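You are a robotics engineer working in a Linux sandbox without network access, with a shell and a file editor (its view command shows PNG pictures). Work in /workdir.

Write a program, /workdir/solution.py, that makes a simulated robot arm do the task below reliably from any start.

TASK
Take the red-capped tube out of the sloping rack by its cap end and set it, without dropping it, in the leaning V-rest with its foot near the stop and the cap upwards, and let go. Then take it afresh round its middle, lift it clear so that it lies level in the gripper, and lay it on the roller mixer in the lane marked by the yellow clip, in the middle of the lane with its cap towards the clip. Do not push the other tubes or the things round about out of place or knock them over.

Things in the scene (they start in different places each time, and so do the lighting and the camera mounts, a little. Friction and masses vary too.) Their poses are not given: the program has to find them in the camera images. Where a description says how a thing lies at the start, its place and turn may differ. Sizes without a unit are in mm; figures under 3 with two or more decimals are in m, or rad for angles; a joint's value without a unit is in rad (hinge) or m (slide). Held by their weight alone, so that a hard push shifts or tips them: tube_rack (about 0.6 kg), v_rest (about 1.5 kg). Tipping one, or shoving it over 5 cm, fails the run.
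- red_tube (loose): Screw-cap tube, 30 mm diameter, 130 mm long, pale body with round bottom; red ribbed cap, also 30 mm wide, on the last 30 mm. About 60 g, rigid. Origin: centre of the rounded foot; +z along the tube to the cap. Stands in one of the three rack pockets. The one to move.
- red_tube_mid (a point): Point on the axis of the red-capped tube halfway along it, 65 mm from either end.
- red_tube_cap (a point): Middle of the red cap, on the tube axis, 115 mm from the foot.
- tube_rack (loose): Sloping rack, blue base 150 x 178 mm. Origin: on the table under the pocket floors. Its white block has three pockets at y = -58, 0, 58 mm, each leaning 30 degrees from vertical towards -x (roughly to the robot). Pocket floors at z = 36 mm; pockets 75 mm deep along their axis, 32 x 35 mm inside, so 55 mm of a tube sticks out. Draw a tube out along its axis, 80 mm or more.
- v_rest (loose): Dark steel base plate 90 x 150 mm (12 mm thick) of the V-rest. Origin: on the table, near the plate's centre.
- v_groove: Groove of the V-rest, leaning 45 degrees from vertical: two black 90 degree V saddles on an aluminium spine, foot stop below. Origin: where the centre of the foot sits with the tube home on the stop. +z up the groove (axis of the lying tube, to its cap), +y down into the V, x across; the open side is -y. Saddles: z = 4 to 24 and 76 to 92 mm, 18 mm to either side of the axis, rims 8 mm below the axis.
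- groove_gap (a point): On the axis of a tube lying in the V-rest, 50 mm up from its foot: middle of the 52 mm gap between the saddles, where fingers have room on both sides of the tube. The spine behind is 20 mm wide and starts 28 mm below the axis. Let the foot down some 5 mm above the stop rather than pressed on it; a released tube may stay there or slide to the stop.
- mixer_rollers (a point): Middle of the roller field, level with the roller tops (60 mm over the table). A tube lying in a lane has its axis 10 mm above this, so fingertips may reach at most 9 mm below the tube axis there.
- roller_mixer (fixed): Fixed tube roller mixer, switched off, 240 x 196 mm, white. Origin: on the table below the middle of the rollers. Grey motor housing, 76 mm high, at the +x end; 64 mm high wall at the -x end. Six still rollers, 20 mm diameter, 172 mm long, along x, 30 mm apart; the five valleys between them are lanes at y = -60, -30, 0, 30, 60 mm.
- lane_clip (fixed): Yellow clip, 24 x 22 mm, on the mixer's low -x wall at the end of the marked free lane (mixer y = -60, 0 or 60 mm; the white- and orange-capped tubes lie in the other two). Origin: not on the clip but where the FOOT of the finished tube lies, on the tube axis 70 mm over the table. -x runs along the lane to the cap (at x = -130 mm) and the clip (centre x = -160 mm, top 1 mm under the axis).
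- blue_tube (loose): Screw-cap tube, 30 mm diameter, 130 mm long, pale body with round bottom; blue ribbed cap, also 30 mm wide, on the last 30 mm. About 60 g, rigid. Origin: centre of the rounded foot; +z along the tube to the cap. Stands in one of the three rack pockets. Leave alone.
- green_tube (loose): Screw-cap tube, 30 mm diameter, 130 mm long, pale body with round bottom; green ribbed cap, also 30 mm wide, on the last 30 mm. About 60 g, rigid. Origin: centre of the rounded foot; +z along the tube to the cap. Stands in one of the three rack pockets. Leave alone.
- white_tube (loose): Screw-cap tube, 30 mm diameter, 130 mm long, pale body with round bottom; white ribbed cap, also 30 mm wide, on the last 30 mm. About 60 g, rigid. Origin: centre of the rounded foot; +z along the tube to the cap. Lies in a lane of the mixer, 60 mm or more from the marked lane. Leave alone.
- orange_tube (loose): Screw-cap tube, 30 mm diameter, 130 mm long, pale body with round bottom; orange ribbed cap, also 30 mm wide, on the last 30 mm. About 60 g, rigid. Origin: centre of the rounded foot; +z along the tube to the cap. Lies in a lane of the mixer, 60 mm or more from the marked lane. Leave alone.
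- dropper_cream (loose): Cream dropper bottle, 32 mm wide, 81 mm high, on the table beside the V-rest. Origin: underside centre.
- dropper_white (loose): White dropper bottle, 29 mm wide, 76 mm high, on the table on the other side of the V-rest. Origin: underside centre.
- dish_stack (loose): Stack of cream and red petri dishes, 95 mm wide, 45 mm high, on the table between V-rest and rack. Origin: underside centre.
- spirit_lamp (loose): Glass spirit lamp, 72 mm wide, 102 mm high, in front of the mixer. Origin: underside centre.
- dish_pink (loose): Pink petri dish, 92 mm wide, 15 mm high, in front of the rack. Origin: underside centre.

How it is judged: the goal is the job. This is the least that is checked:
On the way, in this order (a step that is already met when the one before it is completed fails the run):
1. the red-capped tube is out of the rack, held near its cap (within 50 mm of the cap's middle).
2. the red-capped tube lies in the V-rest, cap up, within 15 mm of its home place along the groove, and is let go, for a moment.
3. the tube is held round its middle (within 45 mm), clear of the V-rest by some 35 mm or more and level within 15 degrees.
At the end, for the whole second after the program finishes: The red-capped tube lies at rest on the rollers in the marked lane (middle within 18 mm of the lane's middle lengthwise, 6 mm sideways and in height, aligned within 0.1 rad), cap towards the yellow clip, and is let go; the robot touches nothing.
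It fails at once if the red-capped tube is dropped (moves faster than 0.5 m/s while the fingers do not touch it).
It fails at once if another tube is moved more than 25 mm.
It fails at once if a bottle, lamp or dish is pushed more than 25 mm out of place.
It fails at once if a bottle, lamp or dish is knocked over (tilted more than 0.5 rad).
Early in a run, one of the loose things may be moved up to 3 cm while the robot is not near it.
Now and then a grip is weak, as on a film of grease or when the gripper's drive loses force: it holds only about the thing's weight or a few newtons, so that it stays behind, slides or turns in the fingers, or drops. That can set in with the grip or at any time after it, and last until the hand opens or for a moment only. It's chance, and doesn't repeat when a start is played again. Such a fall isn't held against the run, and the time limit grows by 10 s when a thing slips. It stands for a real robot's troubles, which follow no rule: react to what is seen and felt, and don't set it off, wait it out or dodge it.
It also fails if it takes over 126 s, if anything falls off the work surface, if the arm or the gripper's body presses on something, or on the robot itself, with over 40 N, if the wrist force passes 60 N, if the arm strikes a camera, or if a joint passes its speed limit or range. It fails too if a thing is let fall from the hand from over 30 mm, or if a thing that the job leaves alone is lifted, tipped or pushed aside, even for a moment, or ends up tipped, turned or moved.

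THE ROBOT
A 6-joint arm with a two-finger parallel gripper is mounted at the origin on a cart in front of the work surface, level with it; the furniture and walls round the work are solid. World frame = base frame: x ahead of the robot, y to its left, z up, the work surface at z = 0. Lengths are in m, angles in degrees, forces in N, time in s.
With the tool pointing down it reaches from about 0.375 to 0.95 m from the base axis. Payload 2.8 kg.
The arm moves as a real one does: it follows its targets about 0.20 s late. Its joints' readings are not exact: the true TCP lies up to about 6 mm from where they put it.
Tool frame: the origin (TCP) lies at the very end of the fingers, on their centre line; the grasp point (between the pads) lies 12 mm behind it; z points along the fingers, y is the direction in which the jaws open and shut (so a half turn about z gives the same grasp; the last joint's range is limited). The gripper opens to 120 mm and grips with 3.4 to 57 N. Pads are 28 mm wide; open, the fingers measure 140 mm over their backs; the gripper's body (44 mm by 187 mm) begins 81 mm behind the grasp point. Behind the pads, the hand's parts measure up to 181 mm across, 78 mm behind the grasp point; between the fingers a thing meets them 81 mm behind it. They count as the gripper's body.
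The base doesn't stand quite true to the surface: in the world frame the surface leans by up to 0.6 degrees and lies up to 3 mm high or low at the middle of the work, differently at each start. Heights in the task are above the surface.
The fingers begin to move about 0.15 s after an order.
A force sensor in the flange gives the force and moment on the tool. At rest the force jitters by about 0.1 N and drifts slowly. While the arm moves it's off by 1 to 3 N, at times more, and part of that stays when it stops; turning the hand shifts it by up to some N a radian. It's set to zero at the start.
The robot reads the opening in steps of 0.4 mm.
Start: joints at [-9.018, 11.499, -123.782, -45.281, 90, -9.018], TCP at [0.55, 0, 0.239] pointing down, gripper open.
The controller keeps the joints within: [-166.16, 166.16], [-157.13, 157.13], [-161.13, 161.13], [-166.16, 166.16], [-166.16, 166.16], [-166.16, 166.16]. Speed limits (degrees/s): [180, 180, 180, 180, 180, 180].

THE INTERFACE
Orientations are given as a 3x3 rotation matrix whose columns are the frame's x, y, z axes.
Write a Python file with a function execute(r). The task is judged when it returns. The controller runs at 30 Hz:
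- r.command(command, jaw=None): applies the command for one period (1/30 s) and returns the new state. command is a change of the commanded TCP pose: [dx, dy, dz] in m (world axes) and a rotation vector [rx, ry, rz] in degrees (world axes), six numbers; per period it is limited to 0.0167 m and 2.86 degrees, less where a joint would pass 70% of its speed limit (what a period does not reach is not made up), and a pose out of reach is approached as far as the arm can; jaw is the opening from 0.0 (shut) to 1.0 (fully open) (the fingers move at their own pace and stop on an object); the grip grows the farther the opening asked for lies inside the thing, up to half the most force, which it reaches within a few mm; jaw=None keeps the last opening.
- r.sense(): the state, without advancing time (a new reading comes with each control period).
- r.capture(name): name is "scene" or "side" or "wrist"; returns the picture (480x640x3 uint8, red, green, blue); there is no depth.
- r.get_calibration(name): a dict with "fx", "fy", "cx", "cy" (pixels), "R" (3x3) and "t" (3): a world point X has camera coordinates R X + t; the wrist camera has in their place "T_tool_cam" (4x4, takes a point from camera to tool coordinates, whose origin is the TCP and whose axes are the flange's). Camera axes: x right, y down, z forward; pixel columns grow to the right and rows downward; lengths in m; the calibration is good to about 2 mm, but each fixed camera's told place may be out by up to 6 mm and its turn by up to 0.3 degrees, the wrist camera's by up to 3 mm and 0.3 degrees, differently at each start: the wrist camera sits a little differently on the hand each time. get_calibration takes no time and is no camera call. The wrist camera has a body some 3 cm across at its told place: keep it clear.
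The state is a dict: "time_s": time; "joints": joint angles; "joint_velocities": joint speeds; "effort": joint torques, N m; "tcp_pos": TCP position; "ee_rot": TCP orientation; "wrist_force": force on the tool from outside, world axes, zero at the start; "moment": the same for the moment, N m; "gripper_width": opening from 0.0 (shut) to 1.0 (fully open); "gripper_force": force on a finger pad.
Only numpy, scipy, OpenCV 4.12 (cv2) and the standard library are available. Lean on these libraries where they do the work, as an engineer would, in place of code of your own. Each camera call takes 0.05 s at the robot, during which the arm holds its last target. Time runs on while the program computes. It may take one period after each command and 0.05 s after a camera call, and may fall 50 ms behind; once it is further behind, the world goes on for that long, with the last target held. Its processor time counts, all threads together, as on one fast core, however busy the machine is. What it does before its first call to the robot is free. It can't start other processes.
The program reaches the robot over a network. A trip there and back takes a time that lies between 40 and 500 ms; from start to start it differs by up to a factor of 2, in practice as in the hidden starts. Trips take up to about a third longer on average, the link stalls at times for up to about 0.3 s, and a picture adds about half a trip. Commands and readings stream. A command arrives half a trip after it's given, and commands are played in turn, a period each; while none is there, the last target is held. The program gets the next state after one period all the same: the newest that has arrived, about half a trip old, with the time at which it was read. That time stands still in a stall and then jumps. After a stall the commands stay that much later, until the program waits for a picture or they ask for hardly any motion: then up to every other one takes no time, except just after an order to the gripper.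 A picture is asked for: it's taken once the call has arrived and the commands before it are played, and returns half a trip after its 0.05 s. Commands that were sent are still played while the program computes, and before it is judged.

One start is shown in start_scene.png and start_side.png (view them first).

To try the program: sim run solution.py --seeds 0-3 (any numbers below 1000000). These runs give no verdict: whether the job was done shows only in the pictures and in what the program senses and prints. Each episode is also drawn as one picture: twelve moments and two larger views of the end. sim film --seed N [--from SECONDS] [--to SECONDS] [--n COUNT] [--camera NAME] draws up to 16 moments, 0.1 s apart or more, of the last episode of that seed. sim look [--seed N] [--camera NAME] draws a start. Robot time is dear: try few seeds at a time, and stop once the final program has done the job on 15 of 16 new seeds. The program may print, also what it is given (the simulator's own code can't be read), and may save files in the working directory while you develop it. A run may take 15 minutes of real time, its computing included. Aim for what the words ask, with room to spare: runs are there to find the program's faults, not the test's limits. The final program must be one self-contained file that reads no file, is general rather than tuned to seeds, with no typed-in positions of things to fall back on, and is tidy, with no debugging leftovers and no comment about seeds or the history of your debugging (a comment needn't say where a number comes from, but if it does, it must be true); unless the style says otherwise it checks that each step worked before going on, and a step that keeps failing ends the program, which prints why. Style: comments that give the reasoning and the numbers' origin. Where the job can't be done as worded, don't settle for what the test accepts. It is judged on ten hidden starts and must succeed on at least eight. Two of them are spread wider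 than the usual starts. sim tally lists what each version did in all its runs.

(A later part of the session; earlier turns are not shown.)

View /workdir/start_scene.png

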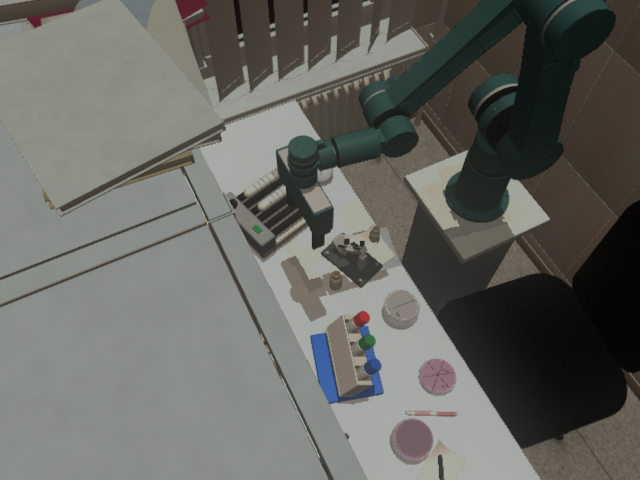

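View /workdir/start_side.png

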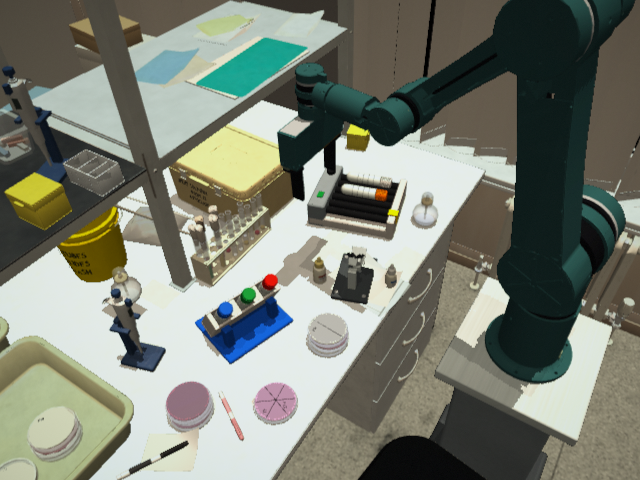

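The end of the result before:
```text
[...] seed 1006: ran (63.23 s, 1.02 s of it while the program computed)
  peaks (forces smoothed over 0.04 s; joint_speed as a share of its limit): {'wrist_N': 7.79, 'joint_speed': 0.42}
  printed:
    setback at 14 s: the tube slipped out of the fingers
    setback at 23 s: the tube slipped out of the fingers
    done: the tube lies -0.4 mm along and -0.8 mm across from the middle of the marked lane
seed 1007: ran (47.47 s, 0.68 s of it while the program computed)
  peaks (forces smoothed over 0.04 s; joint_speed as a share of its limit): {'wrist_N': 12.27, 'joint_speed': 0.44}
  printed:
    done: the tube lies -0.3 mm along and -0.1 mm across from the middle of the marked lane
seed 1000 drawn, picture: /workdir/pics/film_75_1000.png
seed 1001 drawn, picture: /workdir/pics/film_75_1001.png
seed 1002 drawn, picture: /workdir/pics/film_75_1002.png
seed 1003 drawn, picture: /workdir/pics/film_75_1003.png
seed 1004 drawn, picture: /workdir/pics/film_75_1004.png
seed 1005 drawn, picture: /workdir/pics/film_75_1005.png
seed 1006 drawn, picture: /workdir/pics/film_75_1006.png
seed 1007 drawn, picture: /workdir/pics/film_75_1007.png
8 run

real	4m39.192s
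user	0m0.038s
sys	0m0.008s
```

```bash
cd /workdir; sim run solution.py --seeds 1008-1015 | grep -v drawn; python3 - <<'E'
import cv2,glob,numpy as np
for a,name in((1000,'m'),(1008,'m2')):
    ims=[cv2.imread(sorted(glob.glob(f'pics/film_*_{s}.png'))[-1])[675:] for s in range(a,a+8)]
    ims=[cv2.resize(i,None,fx=.8,fy=.8,interpolation=cv2.INTER_AREA) for i in ims]
    cv2.imwrite(f'data/{name}.png',np.vstack([np.hstack(ims[i:i+2]) for i in range(0,8,2)]))
E
sim tally | tail -8
```

View /workdir/data/m.png

View /workdir/data/m2.png

```text
seed 1008: ran (58.69 s, 0.74 s of it while the program computed)
  peaks (forces smoothed over 0.04 s; joint_speed as a share of its limit): {'wrist_N': 11.05, 'joint_speed': 0.37}
  printed:
    setback at 36 s: the tube does not sit firmly in the fingers
    done: the tube lies +0.2 mm along and -0.1 mm across from the middle of the marked lane
seed 1009: ran (46.13 s, 0.67 s of it while the program computed)
  peaks (forces smoothed over 0.04 s; joint_speed as a share of its limit): {'wrist_N': 14.12, 'joint_speed': 0.38}
  printed:
    done: the tube lies +0.3 mm along and -0.6 mm across from the middle of the marked lane
seed 1010: ran (51.18 s, 0.64 s of it while the program computed)
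  peaks (forces smoothed over 0.04 s; joint_speed as a share of its limit): {'wrist_N': 13.9, 'joint_speed': 0.4}
  printed:
    done: the tube lies -0.6 mm along and -0.2 mm across from the middle of the marked lane
seed 1011: ran (45.94 s, 0.66 s of it while the program computed)
  peaks (forces smoothed over 0.04 s; joint_speed as a share of its limit): {'wrist_N': 9.61, 'joint_speed': 0.37}
  printed:
    done: the tube lies -1.0 mm along and -0.4 mm across from the middle of the marked lane
seed 1012: ran (51.5 s, 0.8 s of it while the program computed)
  peaks (forces smoothed over 0.04 s; joint_speed as a share of its limit): {'wrist_N': 13.72, 'joint_speed': 0.39}
  printed:
    done: the tube lies +0.3 mm along and +0.2 mm across from the middle of the marked lane
seed 1013: ran (40.81 s, 0.62 s of it while the program computed)
  peaks (forces smoothed over 0.04 s; joint_speed as a share of its limit): {'wrist_N': 9.51, 'joint_speed': 0.35}
  printed:
    done: the tube lies -0.3 mm along and +0.1 mm across from the middle of the marked lane
seed 1014: ran (46.97 s, 0.68 s of it while the program computed)
  peaks (forces smoothed over 0.04 s; joint_speed as a share of its limit): {'wrist_N': 10.58, 'joint_speed': 0.4}
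  printed:
    done: the tube lies +0.1 mm along and +0.3 mm across from the middle of the marked lane
seed 1015: ran (58.53 s, 0.71 s of it while the program computed)
  peaks (forces smoothed over 0.04 s; joint_speed as a share of its limit): {'wrist_N': 11.83, 'joint_speed': 0.39}
  printed:
    setback at 18 s: the tube does not sit firmly in the fingers
    done: the tube lies +0.0 mm along and -0.5 mm across from the middle of the marked lane
8 run
version 10, dev/logged.py: 1 runs, on seeds 21; peak wrist force 12 N, highest fall 1 mm, largest shift of a thing to be left alone 0 mm
version 11, dev/logged.py: 1 runs, on seeds 22; peak wrist force 3 N, highest fall 92 mm, largest shift of a thing to be left alone 4 mm
version 12, dev/probe2.py: 36 runs, on seeds 100-135; peak wrist force 1 N, highest fall 0 mm, largest shift of a thing to be left alone 0 mm
version 13, dev/logged.py: 1 runs, on seeds 20; peak wrist force 10 N, highest fall 111 mm, largest shift of a thing to be left alone 135 mm
version 14, dev/logged.py: 1 runs, on seeds 23; peak wrist force 15 N, highest fall 65 mm, largest shift of a thing to be left alone 0 mm
version 15, dev/logged.py: 1 runs, on seeds 24; peak wrist force 4 N, highest fall 54 mm, largest shift of a thing to be left alone 0 mm
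version 16, dev/logged.py: 1 runs, on seeds 25; peak wrist force 2 N, highest fall 258 mm, largest shift of a thing to be left alone 5 mm
version 17, solution.py as it stands: 16 runs, on seeds 1000-1015; peak wrist force 14 N, highest fall 1 mm, largest shift of a thing to be left alone 2 mm
```

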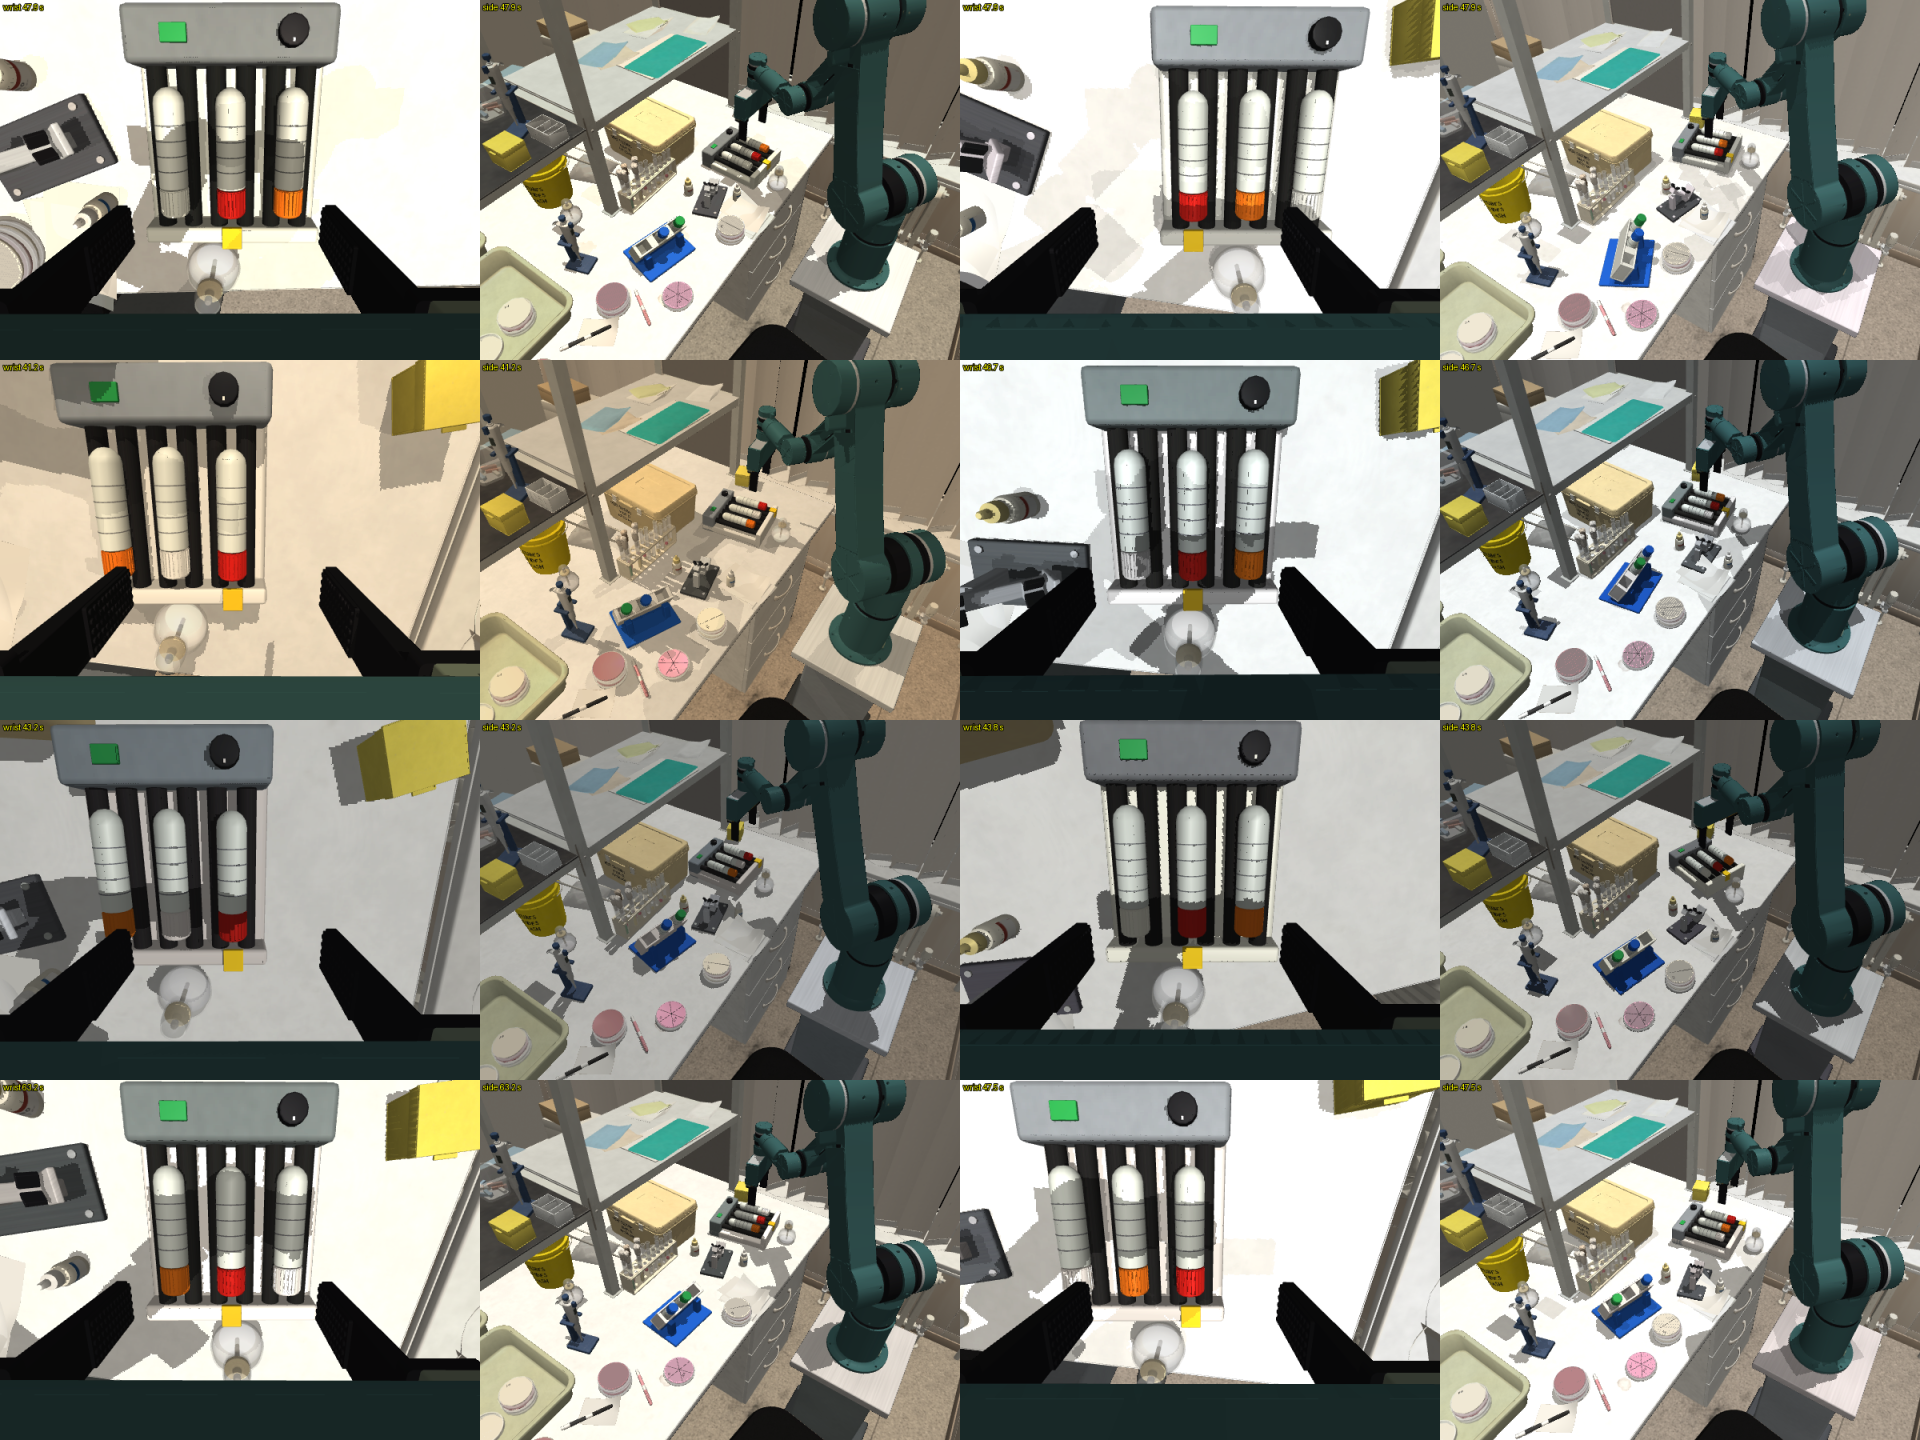

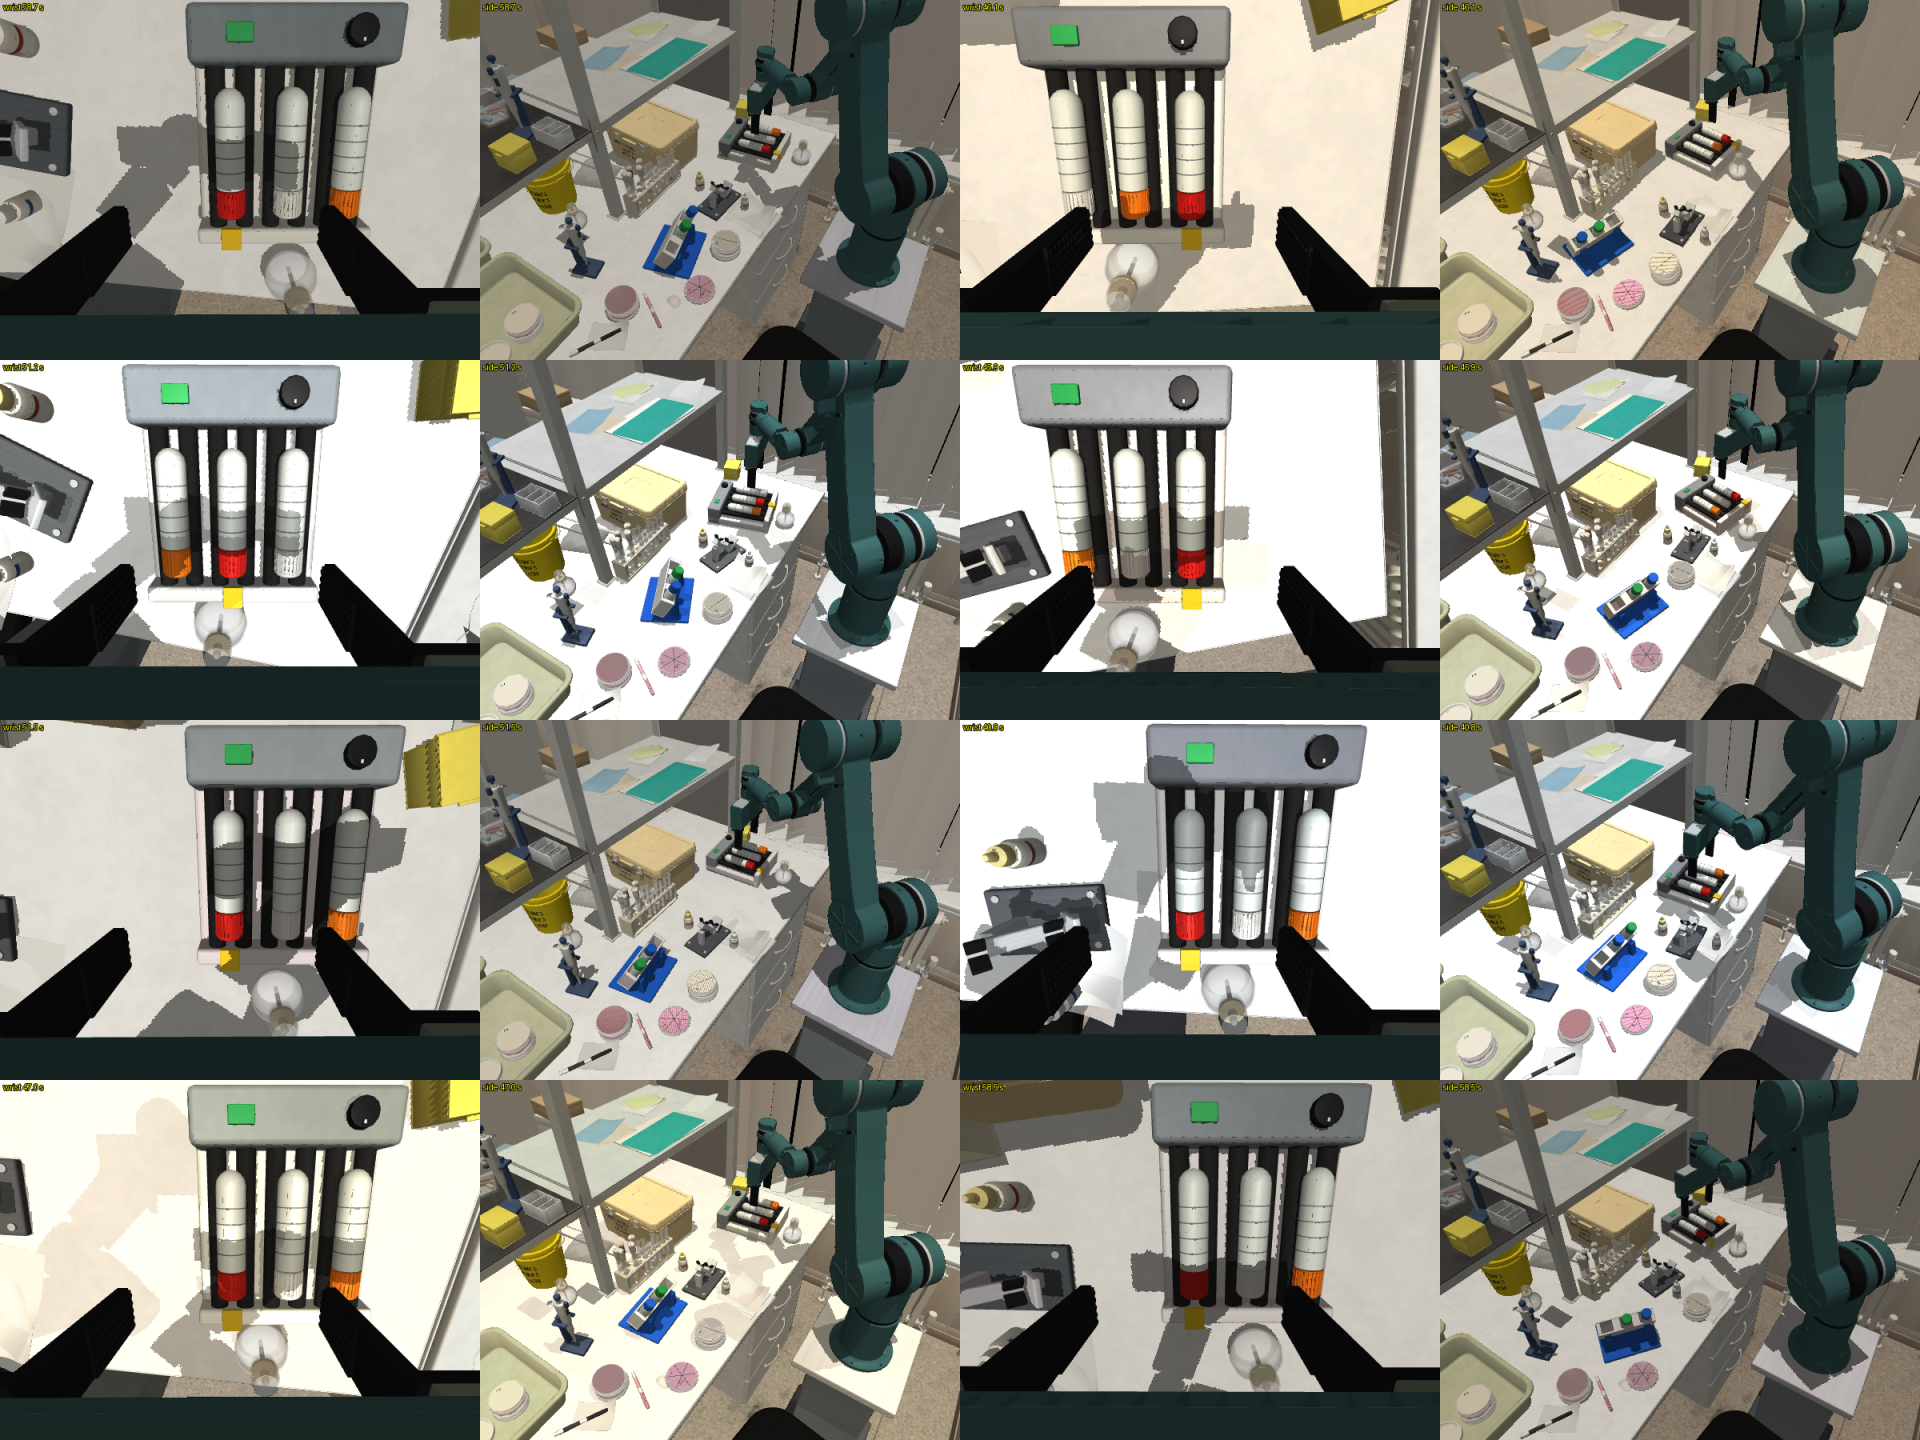

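```bash
cd /workdir; sim film --seed 20 --from 19.8 --to 22.8 --n 12 --camera side; sim tally
```

View /workdir/pics/film_64_20.png

```text
picture: /workdir/pics/part_3_20.png
versions 1-5: 12 runs
version 6, dev/logged.py: 1 runs, on seeds 8; peak wrist force 42 N, highest fall 142 mm, largest shift of a thing to be left alone 2 mm
version 7, dev/logged.py: 1 runs, on seeds 9; peak wrist force 4 N, highest fall 90 mm, largest shift of a thing to be left alone 2 mm
version 8, dev/logged.py: 10 runs, on seeds 10-19; peak wrist force 19 N, highest fall 1 mm, largest shift of a thing to be left alone 1 mm
version 9, dev/logged.py: 1 runs, on seeds 20; peak wrist force 2 N, highest fall 120 mm, largest shift of a thing to be left alone 135 mm
version 10, dev/logged.py: 1 runs, on seeds 21; peak wrist force 12 N, highest fall 1 mm, largest shift of a thing to be left alone 0 mm
version 11, dev/logged.py: 1 runs, on seeds 22; peak wrist force 3 N, highest fall 92 mm, largest shift of a thing to be left alone 4 mm
version 12, dev/probe2.py: 36 runs, on seeds 100-135; peak wrist force 1 N, highest fall 0 mm, largest shift of a thing to be left alone 0 mm
version 13, dev/logged.py: 1 runs, on seeds 20; peak wrist force 10 N, highest fall 111 mm, largest shift of a thing to be left alone 135 mm
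version 14, dev/logged.py: 1 runs, on seeds 23; peak wrist force 15 N, highest fall 65 mm, largest shift of a thing to be left alone 0 mm
version 15, dev/logged.py: 1 runs, on seeds 24; peak wrist force 4 N, highest fall 54 mm, largest shift of a thing to be left alone 0 mm
version 16, dev/logged.py: 1 runs, on seeds 25; peak wrist force 2 N, highest fall 258 mm, largest shift of a thing to be left alone 5 mm
version 17, solution.py as it stands: 16 runs, on seeds 1000-1015; peak wrist force 14 N, highest fall 1 mm, largest shift of a thing to be left alone 2 mm
```

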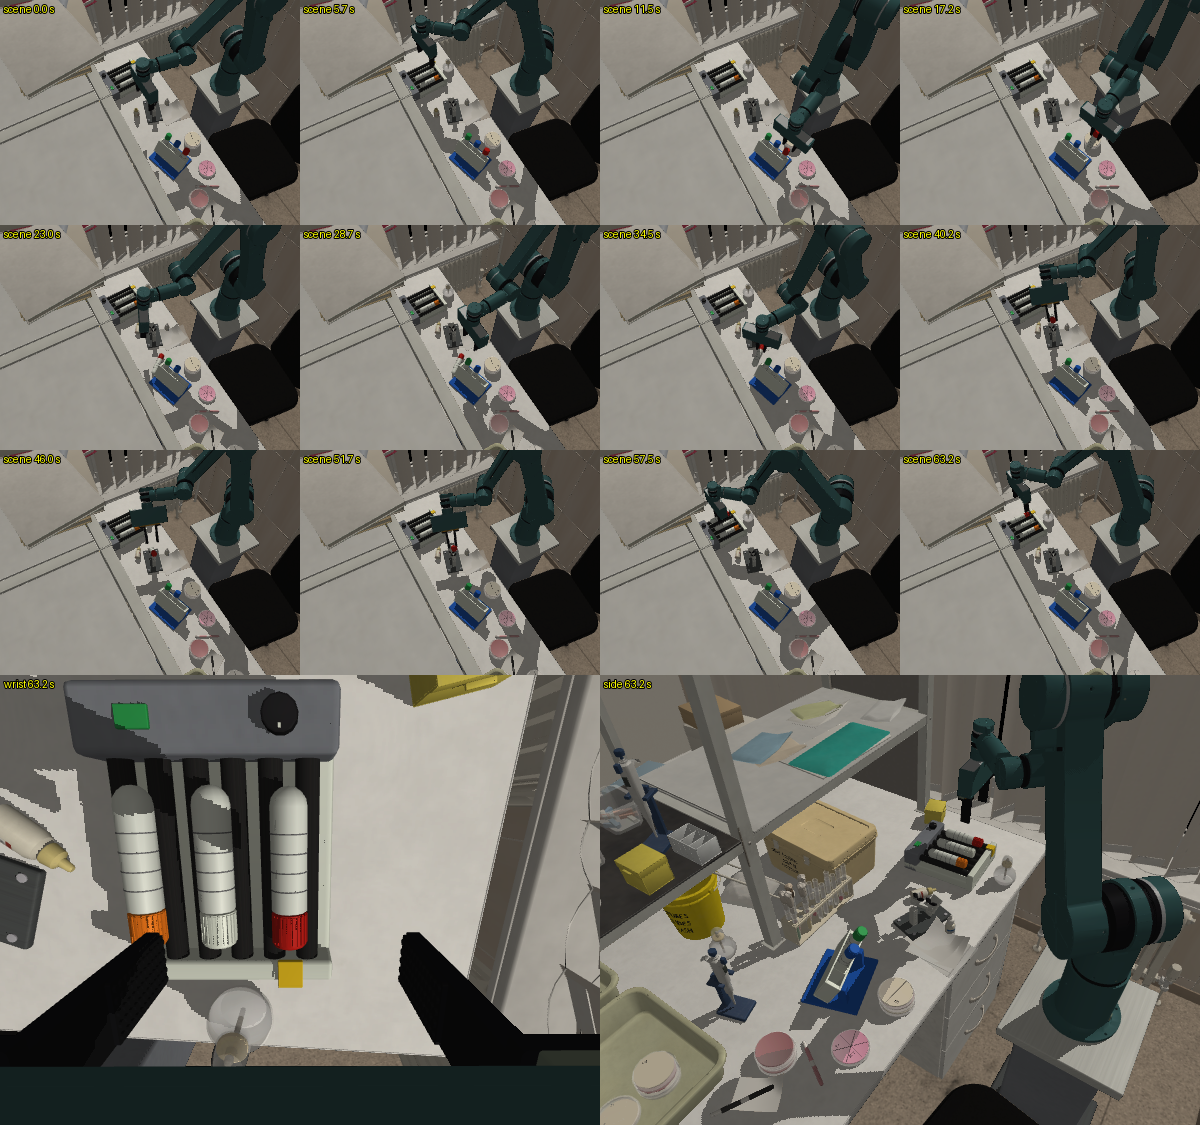

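View /workdir/pics/part_3_20.png

```bash
cd /workdir && sim tally | tail -60; wc -l solution.py; grep -n -i -E "seed|open\(|imwrite|debug" solution.py
```

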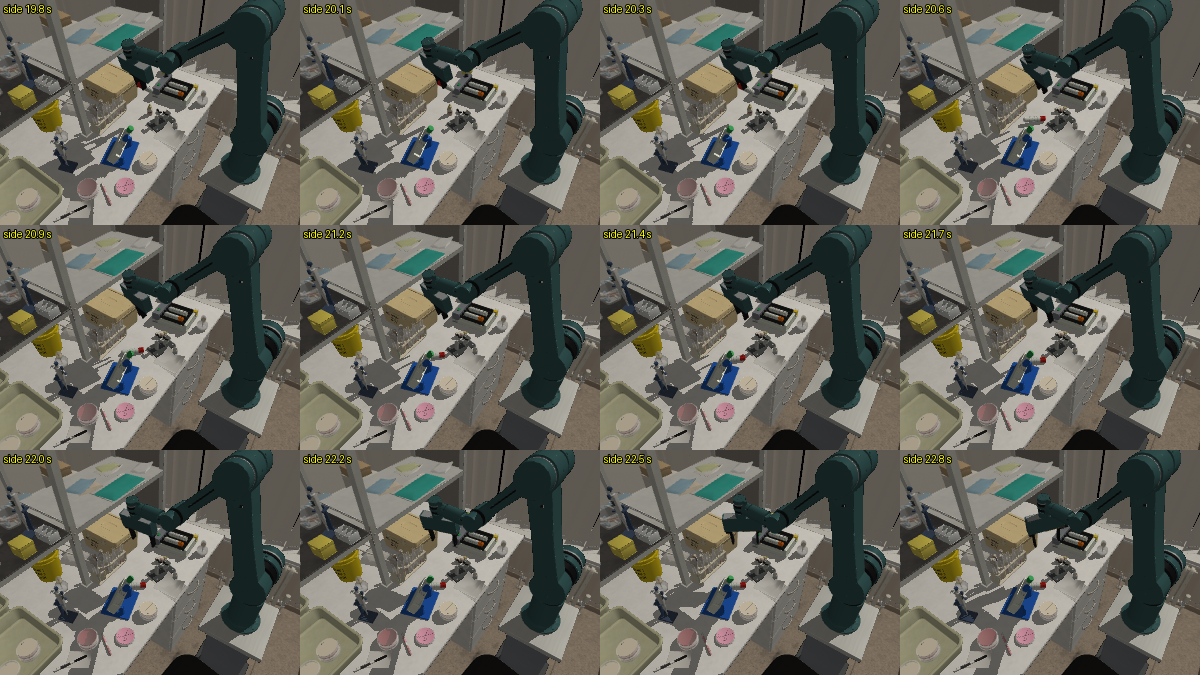

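```text
versions 1-5: 12 runs
version 6, dev/logged.py: 1 runs, on seeds 8; peak wrist force 42 N, highest fall 142 mm, largest shift of a thing to be left alone 2 mm
version 7, dev/logged.py: 1 runs, on seeds 9; peak wrist force 4 N, highest fall 90 mm, largest shift of a thing to be left alone 2 mm
version 8, dev/logged.py: 10 runs, on seeds 10-19; peak wrist force 19 N, highest fall 1 mm, largest shift of a thing to be left alone 1 mm
version 9, dev/logged.py: 1 runs, on seeds 20; peak wrist force 2 N, highest fall 120 mm, largest shift of a thing to be left alone 135 mm
version 10, dev/logged.py: 1 runs, on seeds 21; peak wrist force 12 N, highest fall 1 mm, largest shift of a thing to be left alone 0 mm
version 11, dev/logged.py: 1 runs, on seeds 22; peak wrist force 3 N, highest fall 92 mm, largest shift of a thing to be left alone 4 mm
version 12, dev/probe2.py: 36 runs, on seeds 100-135; peak wrist force 1 N, highest fall 0 mm, largest shift of a thing to be left alone 0 mm
version 13, dev/logged.py: 1 runs, on seeds 20; peak wrist force 10 N, highest fall 111 mm, largest shift of a thing to be left alone 135 mm
version 14, dev/logged.py: 1 runs, on seeds 23; peak wrist force 15 N, highest fall 65 mm, largest shift of a thing to be left alone 0 mm
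version 15, dev/logged.py: 1 runs, on seeds 24; peak wrist force 4 N, highest fall 54 mm, largest shift of a thing to be left alone 0 mm
version 16, dev/logged.py: 1 runs, on seeds 25; peak wrist force 2 N, highest fall 258 mm, largest shift of a thing to be left alone 5 mm
version 17, solution.py as it stands: 16 runs, on seeds 1000-1015; peak wrist force 14 N, highest fall 1 mm, largest shift of a thing to be left alone 2 mm
1125 solution.py
```

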